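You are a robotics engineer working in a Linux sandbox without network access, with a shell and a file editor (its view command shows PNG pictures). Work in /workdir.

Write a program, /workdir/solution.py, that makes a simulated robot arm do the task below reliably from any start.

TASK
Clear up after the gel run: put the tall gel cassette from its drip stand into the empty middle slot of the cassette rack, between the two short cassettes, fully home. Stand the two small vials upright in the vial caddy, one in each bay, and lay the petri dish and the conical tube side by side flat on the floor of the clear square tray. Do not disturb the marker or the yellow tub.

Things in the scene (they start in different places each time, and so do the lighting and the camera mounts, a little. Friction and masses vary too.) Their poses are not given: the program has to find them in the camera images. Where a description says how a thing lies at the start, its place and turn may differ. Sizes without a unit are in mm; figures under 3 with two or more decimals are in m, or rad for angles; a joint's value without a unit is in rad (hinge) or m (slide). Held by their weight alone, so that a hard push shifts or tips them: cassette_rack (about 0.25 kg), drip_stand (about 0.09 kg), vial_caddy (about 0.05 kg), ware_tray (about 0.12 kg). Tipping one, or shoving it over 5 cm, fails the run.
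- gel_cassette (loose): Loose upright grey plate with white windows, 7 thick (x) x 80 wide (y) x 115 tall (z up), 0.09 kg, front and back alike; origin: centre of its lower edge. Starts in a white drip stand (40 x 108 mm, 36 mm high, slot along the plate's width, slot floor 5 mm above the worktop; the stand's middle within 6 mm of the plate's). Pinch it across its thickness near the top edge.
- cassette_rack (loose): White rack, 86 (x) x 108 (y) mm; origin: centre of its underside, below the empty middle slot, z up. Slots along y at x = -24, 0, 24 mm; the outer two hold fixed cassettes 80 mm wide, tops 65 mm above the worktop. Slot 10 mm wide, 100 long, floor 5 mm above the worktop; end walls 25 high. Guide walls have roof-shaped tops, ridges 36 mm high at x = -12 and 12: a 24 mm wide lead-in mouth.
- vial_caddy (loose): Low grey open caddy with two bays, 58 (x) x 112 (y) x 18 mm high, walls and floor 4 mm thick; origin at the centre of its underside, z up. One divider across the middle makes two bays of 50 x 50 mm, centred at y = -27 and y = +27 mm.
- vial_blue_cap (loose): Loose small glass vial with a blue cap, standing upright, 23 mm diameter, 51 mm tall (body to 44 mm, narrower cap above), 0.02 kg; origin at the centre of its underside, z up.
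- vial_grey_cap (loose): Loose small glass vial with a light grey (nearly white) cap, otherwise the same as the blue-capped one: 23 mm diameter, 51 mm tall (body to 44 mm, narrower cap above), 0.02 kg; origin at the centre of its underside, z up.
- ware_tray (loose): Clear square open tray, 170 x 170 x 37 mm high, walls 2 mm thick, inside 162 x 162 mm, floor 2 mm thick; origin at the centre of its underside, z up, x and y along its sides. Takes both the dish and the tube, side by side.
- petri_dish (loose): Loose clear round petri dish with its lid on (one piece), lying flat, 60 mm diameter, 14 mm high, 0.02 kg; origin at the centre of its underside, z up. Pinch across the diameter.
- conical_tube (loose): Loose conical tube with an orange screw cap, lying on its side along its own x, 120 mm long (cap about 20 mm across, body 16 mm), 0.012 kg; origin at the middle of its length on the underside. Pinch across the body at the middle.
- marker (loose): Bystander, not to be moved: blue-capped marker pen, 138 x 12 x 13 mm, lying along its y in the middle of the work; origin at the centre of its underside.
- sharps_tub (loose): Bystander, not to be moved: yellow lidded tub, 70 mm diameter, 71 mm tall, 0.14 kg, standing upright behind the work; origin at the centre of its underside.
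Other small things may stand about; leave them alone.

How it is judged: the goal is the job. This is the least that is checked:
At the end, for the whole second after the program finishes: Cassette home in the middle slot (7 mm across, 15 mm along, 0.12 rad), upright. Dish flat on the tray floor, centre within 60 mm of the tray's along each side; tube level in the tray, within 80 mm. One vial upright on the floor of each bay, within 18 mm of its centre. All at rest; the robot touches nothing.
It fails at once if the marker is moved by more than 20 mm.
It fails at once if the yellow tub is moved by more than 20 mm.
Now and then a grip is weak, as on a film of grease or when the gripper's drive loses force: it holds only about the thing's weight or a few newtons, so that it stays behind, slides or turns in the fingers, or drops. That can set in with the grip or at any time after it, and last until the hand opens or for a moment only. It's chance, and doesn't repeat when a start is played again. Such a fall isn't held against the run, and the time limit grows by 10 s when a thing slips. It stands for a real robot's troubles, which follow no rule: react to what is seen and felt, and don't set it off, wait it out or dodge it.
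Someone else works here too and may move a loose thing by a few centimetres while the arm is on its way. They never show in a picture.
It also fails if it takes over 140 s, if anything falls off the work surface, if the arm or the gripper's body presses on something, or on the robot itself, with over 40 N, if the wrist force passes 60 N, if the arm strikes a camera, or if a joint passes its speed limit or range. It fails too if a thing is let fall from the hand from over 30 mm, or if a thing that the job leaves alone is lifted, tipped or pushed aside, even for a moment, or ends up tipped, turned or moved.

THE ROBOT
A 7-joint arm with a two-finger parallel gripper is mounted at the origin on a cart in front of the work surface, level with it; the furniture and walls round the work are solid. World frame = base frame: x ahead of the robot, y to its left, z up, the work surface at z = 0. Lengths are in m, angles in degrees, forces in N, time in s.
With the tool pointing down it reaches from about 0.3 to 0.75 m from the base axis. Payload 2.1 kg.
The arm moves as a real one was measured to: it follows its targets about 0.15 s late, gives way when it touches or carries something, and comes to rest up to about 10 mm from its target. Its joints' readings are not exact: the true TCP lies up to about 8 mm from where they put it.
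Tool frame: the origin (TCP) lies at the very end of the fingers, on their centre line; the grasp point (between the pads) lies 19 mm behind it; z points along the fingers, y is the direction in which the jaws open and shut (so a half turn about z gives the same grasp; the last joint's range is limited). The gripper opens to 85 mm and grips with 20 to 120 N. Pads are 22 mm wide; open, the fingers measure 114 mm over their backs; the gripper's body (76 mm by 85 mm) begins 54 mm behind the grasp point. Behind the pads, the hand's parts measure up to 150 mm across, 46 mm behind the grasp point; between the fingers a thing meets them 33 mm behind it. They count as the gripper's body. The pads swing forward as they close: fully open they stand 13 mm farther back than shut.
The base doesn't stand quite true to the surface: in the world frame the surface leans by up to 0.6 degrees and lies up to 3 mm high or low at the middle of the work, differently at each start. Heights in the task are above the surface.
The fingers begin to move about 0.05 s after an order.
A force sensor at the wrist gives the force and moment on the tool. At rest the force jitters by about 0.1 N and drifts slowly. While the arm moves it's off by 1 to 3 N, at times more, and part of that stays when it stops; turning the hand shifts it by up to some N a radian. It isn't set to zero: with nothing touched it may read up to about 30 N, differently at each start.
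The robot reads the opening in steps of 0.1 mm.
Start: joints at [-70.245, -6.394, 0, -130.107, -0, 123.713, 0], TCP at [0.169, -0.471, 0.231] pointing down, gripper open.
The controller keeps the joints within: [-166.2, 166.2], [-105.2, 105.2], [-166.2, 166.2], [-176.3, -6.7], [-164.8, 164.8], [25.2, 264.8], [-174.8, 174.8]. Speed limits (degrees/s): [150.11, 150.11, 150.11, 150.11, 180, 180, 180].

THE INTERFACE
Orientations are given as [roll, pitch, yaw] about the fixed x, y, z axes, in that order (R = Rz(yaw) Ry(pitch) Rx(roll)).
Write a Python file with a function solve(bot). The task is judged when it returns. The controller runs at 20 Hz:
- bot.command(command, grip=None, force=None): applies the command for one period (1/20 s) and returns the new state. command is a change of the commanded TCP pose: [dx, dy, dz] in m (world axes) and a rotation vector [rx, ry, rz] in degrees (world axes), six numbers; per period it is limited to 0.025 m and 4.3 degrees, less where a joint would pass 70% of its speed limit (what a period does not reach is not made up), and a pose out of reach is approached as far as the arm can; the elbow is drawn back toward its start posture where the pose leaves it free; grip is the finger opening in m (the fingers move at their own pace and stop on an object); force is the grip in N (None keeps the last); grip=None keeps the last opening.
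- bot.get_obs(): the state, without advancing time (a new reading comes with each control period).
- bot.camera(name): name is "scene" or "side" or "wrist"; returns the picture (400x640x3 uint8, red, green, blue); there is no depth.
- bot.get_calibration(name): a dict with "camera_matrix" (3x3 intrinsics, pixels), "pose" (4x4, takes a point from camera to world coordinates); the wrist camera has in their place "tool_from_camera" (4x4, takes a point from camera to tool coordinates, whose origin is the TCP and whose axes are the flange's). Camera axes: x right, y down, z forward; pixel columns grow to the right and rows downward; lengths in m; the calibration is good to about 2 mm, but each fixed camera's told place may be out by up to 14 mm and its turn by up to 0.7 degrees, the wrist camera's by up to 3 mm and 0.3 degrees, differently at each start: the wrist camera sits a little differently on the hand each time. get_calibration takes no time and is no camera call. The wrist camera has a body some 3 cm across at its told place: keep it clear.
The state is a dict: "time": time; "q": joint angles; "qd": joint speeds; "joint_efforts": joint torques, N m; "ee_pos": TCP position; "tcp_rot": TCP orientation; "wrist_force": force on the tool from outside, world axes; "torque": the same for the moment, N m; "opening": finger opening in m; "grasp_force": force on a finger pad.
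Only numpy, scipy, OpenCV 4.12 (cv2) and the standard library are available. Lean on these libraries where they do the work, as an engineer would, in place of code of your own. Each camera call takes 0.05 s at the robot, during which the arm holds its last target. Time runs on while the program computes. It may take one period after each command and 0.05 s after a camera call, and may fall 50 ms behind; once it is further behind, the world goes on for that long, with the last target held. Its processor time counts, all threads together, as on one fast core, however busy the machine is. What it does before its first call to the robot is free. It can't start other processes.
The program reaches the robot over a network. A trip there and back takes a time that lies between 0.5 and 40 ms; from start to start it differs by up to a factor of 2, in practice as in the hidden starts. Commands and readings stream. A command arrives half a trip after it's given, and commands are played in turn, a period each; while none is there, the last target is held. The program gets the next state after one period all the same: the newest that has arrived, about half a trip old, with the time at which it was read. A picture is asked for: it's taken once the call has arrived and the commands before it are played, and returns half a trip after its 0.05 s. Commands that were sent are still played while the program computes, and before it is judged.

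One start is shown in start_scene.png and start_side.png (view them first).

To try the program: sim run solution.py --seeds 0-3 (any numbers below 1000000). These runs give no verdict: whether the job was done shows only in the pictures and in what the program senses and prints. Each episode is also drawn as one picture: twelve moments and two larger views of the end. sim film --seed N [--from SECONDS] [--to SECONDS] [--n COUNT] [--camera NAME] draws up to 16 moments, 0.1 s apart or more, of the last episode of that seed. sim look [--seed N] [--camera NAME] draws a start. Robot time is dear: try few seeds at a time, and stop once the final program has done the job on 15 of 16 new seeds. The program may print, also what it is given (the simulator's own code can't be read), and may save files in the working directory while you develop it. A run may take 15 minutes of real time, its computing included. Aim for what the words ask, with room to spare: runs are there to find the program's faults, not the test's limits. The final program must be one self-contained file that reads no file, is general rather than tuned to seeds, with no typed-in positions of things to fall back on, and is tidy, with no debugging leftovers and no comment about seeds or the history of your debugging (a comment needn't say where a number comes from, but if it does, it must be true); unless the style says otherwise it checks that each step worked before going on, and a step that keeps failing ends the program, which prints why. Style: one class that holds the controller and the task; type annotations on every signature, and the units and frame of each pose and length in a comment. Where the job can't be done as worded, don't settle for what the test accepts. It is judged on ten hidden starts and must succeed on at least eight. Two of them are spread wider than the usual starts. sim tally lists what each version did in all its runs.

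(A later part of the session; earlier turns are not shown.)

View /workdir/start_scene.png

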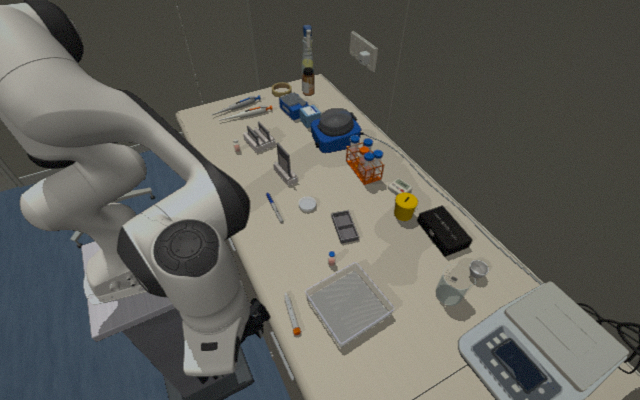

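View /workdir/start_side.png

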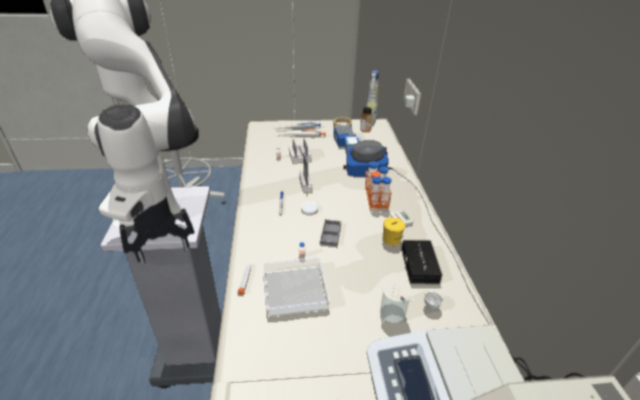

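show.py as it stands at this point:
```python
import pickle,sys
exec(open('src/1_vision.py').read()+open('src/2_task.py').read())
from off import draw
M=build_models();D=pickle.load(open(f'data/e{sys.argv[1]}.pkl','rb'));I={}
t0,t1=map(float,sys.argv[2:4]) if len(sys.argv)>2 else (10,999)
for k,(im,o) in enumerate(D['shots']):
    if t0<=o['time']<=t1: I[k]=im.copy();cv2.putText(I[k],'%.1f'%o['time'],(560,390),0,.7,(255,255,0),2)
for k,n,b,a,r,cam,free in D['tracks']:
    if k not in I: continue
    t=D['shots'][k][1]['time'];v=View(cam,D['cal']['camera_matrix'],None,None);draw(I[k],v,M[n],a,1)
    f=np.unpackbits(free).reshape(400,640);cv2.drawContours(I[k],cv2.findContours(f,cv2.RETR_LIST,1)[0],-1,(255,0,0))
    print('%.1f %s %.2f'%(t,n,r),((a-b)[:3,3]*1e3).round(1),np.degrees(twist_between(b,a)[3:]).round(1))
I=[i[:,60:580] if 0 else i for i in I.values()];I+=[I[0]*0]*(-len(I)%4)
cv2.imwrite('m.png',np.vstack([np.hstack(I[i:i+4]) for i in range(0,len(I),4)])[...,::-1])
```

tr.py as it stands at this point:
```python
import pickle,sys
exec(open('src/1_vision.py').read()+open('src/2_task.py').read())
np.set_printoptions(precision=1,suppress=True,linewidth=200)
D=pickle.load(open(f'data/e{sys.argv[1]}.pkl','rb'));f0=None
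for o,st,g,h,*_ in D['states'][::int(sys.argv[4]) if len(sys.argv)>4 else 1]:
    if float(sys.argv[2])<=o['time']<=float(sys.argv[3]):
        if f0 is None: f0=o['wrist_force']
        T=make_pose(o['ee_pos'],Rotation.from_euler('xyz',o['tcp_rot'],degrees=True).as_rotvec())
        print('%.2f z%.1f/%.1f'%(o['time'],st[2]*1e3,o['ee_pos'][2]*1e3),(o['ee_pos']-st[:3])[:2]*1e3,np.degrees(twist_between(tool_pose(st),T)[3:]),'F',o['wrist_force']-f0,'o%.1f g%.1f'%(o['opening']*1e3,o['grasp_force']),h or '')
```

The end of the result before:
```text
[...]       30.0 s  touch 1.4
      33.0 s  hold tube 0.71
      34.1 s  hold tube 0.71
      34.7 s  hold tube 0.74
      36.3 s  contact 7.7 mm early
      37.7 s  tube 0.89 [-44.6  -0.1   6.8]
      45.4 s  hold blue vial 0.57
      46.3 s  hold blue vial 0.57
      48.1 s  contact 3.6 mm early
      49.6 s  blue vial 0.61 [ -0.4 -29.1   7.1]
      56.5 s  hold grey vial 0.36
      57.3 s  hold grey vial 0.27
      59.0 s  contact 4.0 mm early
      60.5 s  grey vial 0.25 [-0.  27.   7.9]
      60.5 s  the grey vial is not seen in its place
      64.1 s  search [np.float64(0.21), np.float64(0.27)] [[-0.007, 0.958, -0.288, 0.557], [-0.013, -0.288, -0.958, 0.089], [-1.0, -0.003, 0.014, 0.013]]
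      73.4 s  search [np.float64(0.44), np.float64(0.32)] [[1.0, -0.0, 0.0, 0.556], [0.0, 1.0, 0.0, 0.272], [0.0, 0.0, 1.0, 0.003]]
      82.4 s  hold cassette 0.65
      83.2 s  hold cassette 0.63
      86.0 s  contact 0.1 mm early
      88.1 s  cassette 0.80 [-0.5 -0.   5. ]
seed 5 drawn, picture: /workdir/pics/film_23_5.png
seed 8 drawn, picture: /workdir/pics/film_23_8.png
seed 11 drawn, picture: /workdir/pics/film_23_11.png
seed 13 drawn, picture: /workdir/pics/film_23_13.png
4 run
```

```bash
cd /workdir; sed -i 's/(4, top)/(0, top)/g' src/2_task.py; python3 show.py 13 10 35;  python3 tr.py 13 14.6 17.6
```

View /workdir/m.png

```text
12.9 dish 0.75 [ 1.3  2.5 -0.1] [0. 0. 0.]
13.9 dish 0.52 [-0.1  0.1 -0.2] [0. 0. 0.]
21.8 dish 0.88 [-0.4  1.8 -1.6] [0. 0. 0.]
22.7 dish 0.65 [0.3 0.2 0.2] [0. 0. 0.]
28.4 tray 0.45 [ 4.1  6.3 -6.3] [0.  0.  0.3]
29.4 tray 0.33 [ 9.2 -7.  -0.8] [0.  0.  0.1]
30.1 tray 0.26 [0. 0. 0.] [0. 0. 0.]
31.4 tray 0.58 [-9.7  9.3 -1.5] [ 0.   0.  -0.1]
32.5 tray 0.35 [ 3.8 -8.   1.4] [0.  0.  0.1]
33.2 tray 0.30 [6.8 0.7 0.8] [0.  0.  0.1]
14.62 z19.2/18.1 [ 0.6 -0.5] [-0.   0.1  0.1] F [0. 0. 0.] o82.1 g0.0 
14.67 z19.2/18.2 [ 0.3 -0.5] [-0.1  0.1  0.1] F [-0.3  0.1 -0.1] o82.1 g0.0 
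14.72 z19.2/18.1 [-0.  -0.4] [-0.1  0.1  0.2] F [-0.4  0.2 -0.2] o82.1 g0.0 
14.77 z19.2/18.0 [-0.4 -0.3] [-0.1  0.1  0.2] F [-0.4  0.2  0.1] o82.1 g0.0 
14.82 z18.0/17.9 [-0.6 -0.1] [-0.1  0.1  0.2] F [-0.5  0.1  0. ] o82.1 g0.0 
14.87 z16.7/17.9 [-0.6 -0.1] [-0.1  0.1  0.1] F [-0.5  0.2  0. ] o82.1 g0.0 
14.92 z15.5/17.9 [-0.5 -0.4] [-0.1  0.1  0. ] F [-0.5  0.   0. ] o82.1 g0.0 
14.97 z14.2/17.6 [-0.3 -1.1] [-0.1  0.1 -0.1] F [-0.1  0.   0.5] o82.1 g0.0 
15.02 z13.0/16.6 [-0.  -1.8] [-0.1  0.1 -0.1] F [ 0.1 -0.   0.4] o82.1 g0.0 
15.07 z11.7/15.0 [-0.1 -2.4] [-0.2  0.1 -0.1] F [-0.4 -0.4  0.3] o82.1 g0.0 
15.12 z10.5/13.3 [-0.3 -2.6] [-0.2  0.1 -0.1] F [-0.4 -0.2  0.1] o82.1 g0.0 
15.17 z9.2/11.6 [-0.6 -2.4] [-0.3  0.2 -0.1] F [-0.5  0.1  0.3] o82.1 g0.0 
15.22 z8.0/10.1 [-1.  -1.7] [-0.2  0.2  0. ] F [-0.5 -0.3  0.3] o82.1 g0.0 
15.27 z6.7/8.7 [-1.3 -0.8] [-0.2  0.2  0.1] F [-0.4  0.2  0.4] o82.1 g0.0 
15.32 z5.5/7.5 [-1.3 -0.3] [-0.2  0.2  0.1] F [-0.5  0.3  0.3] o82.1 g0.0 
15.37 z4.2/6.3 [-1.3 -0.1] [-0.1  0.3  0.1] F [-0.3  0.4  0.4] o82.1 g0.0 
15.42 z3.0/5.2 [-1.1 -0.2] [-0.1  0.3 -0. ] F [-0.3  0.8  0.5] o82.1 g0.0 
15.47 z1.7/3.9 [-0.8 -0.9] [-0.1  0.3 -0.1] F [-0.2  0.2  0.3] o82.1 g0.0 
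15.52 z0.5/2.6 [-0.4 -2. ] [-0.2  0.2 -0.2] F [-0.3  0.3  0.3] o82.1 g0.0 
15.57 z-0.8/1.3 [-0.2 -2.8] [-0.2  0.2 -0.2] F [-0.6 -0.3  0.2] o82.1 g0.0 
15.62 z-2.0/0.0 [-0.2 -3.1] [-0.2  0.2 -0.2] F [-0.2 -0.4  0.1] o82.1 g0.0 
15.67 z-3.3/-1.2 [-0.5 -2.7] [-0.3  0.1 -0.2] F [-0.3 -0.5  0.3] o82.1 g0.0 
15.72 z-4.5/-2.4 [-0.9 -1.8] [-0.2  0.2 -0. ] F [-0.3  0.4  0.1] o82.1 g0.0 
15.77 z-5.8/-3.5 [-1.2 -1. ] [-0.2  0.2  0. ] F [-0.3  0.5  0.2] o82.1 g0.0 
15.82 z-7.0/-4.6 [-1.2 -0.6] [-0.2  0.2  0.1] F [-0.4  0.1  0.5] o82.1 g0.0 
15.87 z-8.3/-5.8 [-1.1 -0.4] [-0.1  0.2  0.1] F [-0.6  0.4  0.2] o82.1 g0.0 
15.92 z-9.5/-6.5 [-1.  -0.2] [-0.1  0.2  0.1] F [-6.1 -4.5 14. ] o82.1 g7.0 
15.97 z-5.1/-6.4 [ 0.  -0.1] [-0.1  0.2  0.2] F [-6.3 -2.  10.9] o82.1 g5.3 
16.02 z-2.0/-6.4 [-0.3 -0.2] [-0.1  0.2  0.2] F [-6.7 -1.6 13.1] o82.1 g6.3 
16.07 z1.4/-6.1 [-0.7 -0.3] [-0.1  0.2  0.3] F [-0.5  0.1  0.1] o82.1 g0.0 
16.12 z3.4/-5.2 [-0.8 -0.7] [-0.2  0.2  0.2] F [-0.4  0.2 -0. ] o82.1 g0.0 
16.17 z3.6/-3.3 [-0.4 -1. ] [-0.2  0.2  0.1] F [-0.1 -0.5 -0.8] o82.1 g0.0 
16.22 z3.6/-0.6 [ 0.  -1.1] [-0.1  0.2 -0.2] F [-0.5 -0.2 -0.3] o82.1 g0.0 
16.27 z3.6/2.1 [ 0.5 -1. ] [-0.1  0.2 -0.4] F [-0.3  0.1  0.5] o82.1 g0.0 
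16.32 z3.6/3.4 [ 0.7 -0.9] [-0.   0.1 -0.5] F [-0.2  0.2  0.6] o82.1 g0.0 
16.37 z3.6/3.5 [ 0.4 -0.8] [-0.   0.1 -0.4] F [-0.1 -0.   0.2] o82.1 g0.0 
16.42 z3.6/3.2 [-0.5 -0.8] [-0.1  0.2 -0.2] F [-0.7  0.2 -0.3] o82.1 g0.0 
16.47 z3.6/2.9 [-1.1 -0.7] [-0.1  0.2 -0. ] F [-0.5  0.2  0.1] o82.1 g0.0 
16.52 z3.6/2.8 [-1.4 -0.5] [-0.1  0.2  0.1] F [-0.3  0.6 -0.2] o78.6 g0.0 
16.57 z3.6/2.8 [-1.4 -0.7] [-0.2  0.2  0.1] F [-0.4  0.3  0.1] o71.8 g0.0 
16.62 z3.6/2.8 [-1.1 -1. ] [-0.2  0.2  0.1] F [-0.3  0.4  0.1] o64.9 g0.0 
16.67 z3.6/3.0 [-0.7 -1.4] [-0.2  0.1  0.1] F [-4.5 -1.2 14.3] o58.4 g39.4 
16.72 z3.6/4.2 [ 0.2 -1. ] [-0.1 -0.  -0.1] F [0.1 0.4 0.5] o58.3 g42.9 
16.77 z4.5/4.3 [ 0.2 -0.9] [-0.1  0.  -0.1] F [-0.7 -0.2 -0.7] o58.3 g42.9 dish
16.82 z7.2/4.2 [ 0.1 -0.8] [ 0.   0.1 -0.1] F [-0.2  0.2 -0.1] o58.3 g42.9 dish
16.87 z11.2/4.2 [ 0.1 -0.8] [ 0.1  0.1 -0. ] F [-0.2  0.4 -0.1] o58.3 g42.9 dish
16.92 z16.2/4.5 [ 0.1 -0.8] [0.1 0.1 0. ] F [ 0.2  0.1 -0.6] o58.3 g42.9 dish
16.97 z21.8/5.7 [-0.1 -1. ] [0.  0.2 0. ] F [-0.1 -0.2 -1.3] o59.6 g8.2 dish
17.02 z27.7/8.7 [-0. -1.] [-0.1  0.2  0. ] F [-0.6  0.2 -1.6] o59.7 g3.9 dish
17.07 z33.4/13.5 [ 0.3 -0.8] [-0.1  0.2 -0. ] F [-0.7  0.8 -1.1] o59.9 g3.1 dish
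17.12 z38.8/19.7 [ 0.8 -0.6] [-0.1  0.2 -0.1] F [-0.8  0.1 -0.8] o59.9 g2.9 dish
17.17 z43.3/26.4 [ 1.4 -0.7] [-0.1  0.1 -0.1] F [-0.4  0.3 -0.3] o59.9 g2.4 dish
17.22 z46.6/33.2 [ 1.8 -0.9] [-0.1  0.1 -0. ] F [-0.4  0.2  0.9] o59.7 g0.6 dish
17.27 z48.4/39.4 [ 1.9 -1.2] [-0.1  0.1 -0. ] F [-0.2  0.7  0.7] o53.3 g0.0 dish
17.32 z48.6/44.5 [ 1.7 -1.6] [-0.1  0.1  0. ] F [0.1 0.1 1. ] o45.8 g0.0 dish
17.37 z48.6/48.1 [ 1.3 -1.8] [-0.1  0.   0. ] F [ 0.1 -0.   0.4] o38.0 g0.0 
17.42 z48.6/49.8 [ 0.7 -1.7] [-0.1  0.   0.1] F [-0.4 -0.2  1.2] o39.0 g0.0 
17.47 z48.6/49.9 [-0.2 -1.2] [-0.1  0.   0.1] F [-0.3  0.1  0.7] o46.2 g0.0 
17.52 z48.6/49.0 [-1.3 -0.8] [-0.1  0.1  0.2] F [-0.7 -0.2  0.2] o53.6 g0.0 
17.57 z48.6/48.0 [-1.9 -0.2] [-0.1  0.2  0.2] F [-0.3  0.4  0.3] o60.0 g0.0
```

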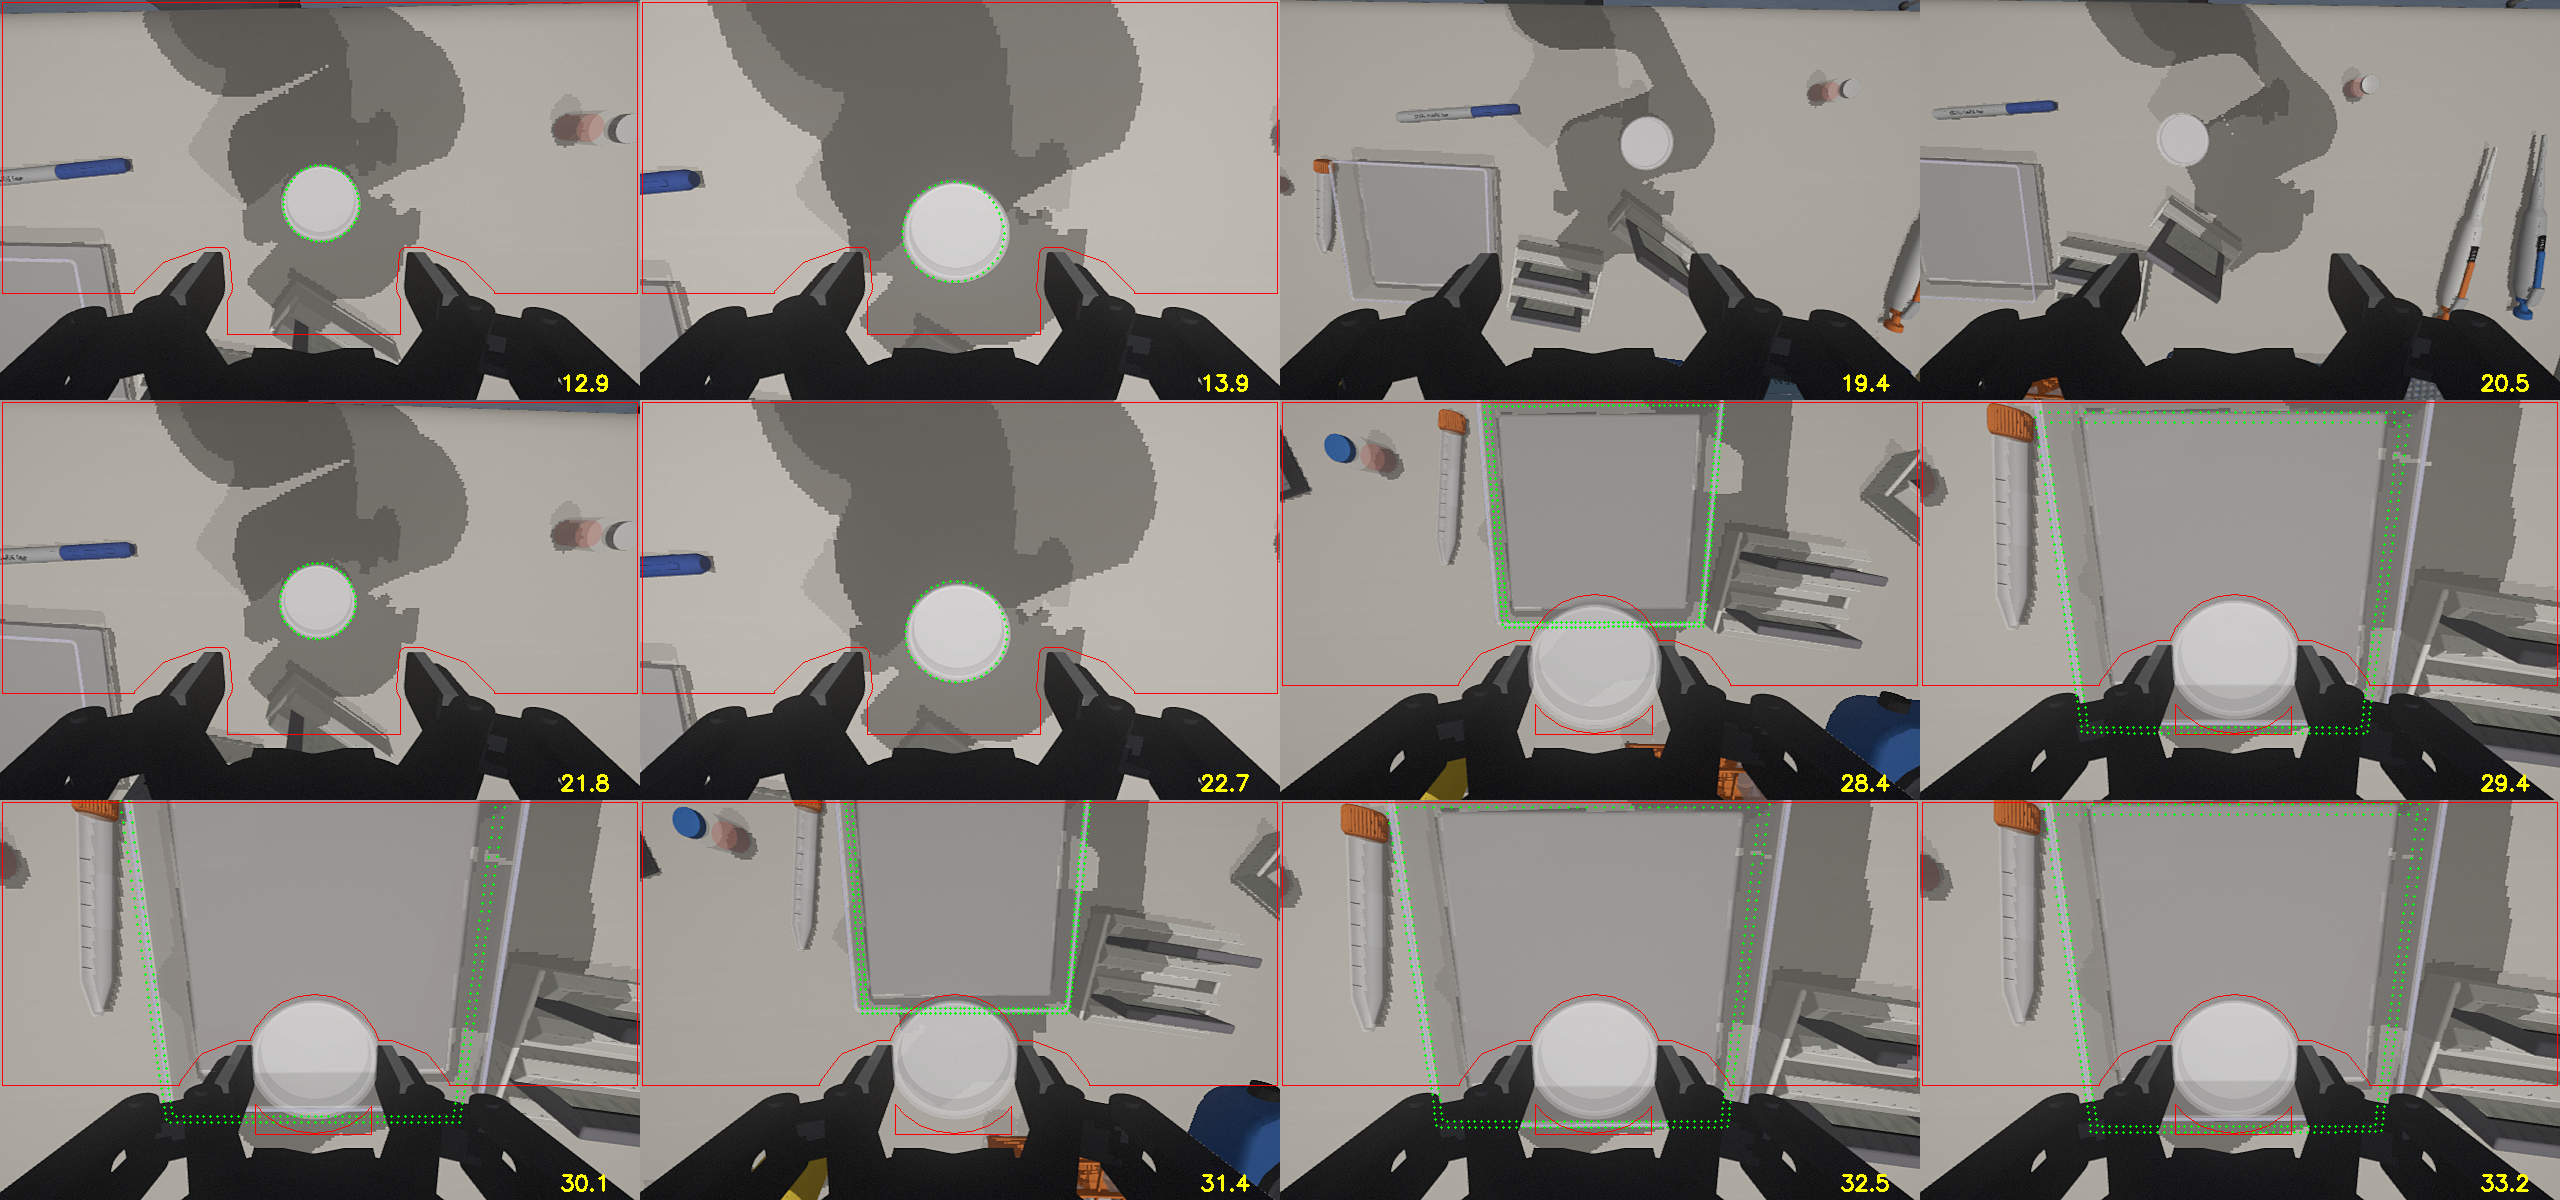

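```bash
cd /workdir; cat > vz.py <<'E'
import pickle,sys
exec(open('src/1_vision.py').read()+open('src/2_task.py').read())
M=build_models();out=[]
for s in sys.argv[2:]:
  D=pickle.load(open(f'data/e{s}.pkl','rb'))
  for k,n,b,a,r,cam,free in D['tracks']:
    if n!=sys.argv[1]: continue
    im=D['shots'][k][0];f=np.unpackbits(free).reshape(400,640)>0;K=D['cal']['camera_matrix'];E=find_edges(im,f,D['tint'])
    u=project(cam,K,apply(a,np.array([[0,0,.028]])))[0].astype(int)
    if not(45<u[0]<595 and 45<u[1]<355): continue
    z=cv2.resize(im[u[1]-45:u[1]+45,u[0]-45:u[0]+45],None,fx=4,fy=4,interpolation=cv2.INTER_CUBIC)
    def dots(P,c):
        for p in P: cv2.circle(z,tuple(((p-u+45.5)*4).astype(int).tolist()),1,c,-1)
    dots(E['light'][0],(255,255,255));dots(E['blue'][0],(0,0,255));dots(E['pink'][0],(255,0,0))
    for ch,(p,nn,w) in outline(M[n],apply(np.linalg.inv(a),cam[:3,3]),.002).items(): dots(project(cam,K,apply(a,p)),(0,255,0))
    cv2.putText(z,'%s %.2f'%(s,r),(5,20),0,.7,(255,255,0),2);out.append(z)
out+=[out[0]*0]*(-len(out)%6)
cv2.imwrite('m.png',np.vstack([np.hstack(out[i:i+6]) for i in range(0,len(out),6)])[...,::-1])
E
python3 vz.py "grey vial" 3 4 5 8 11
```

View /workdir/m.png

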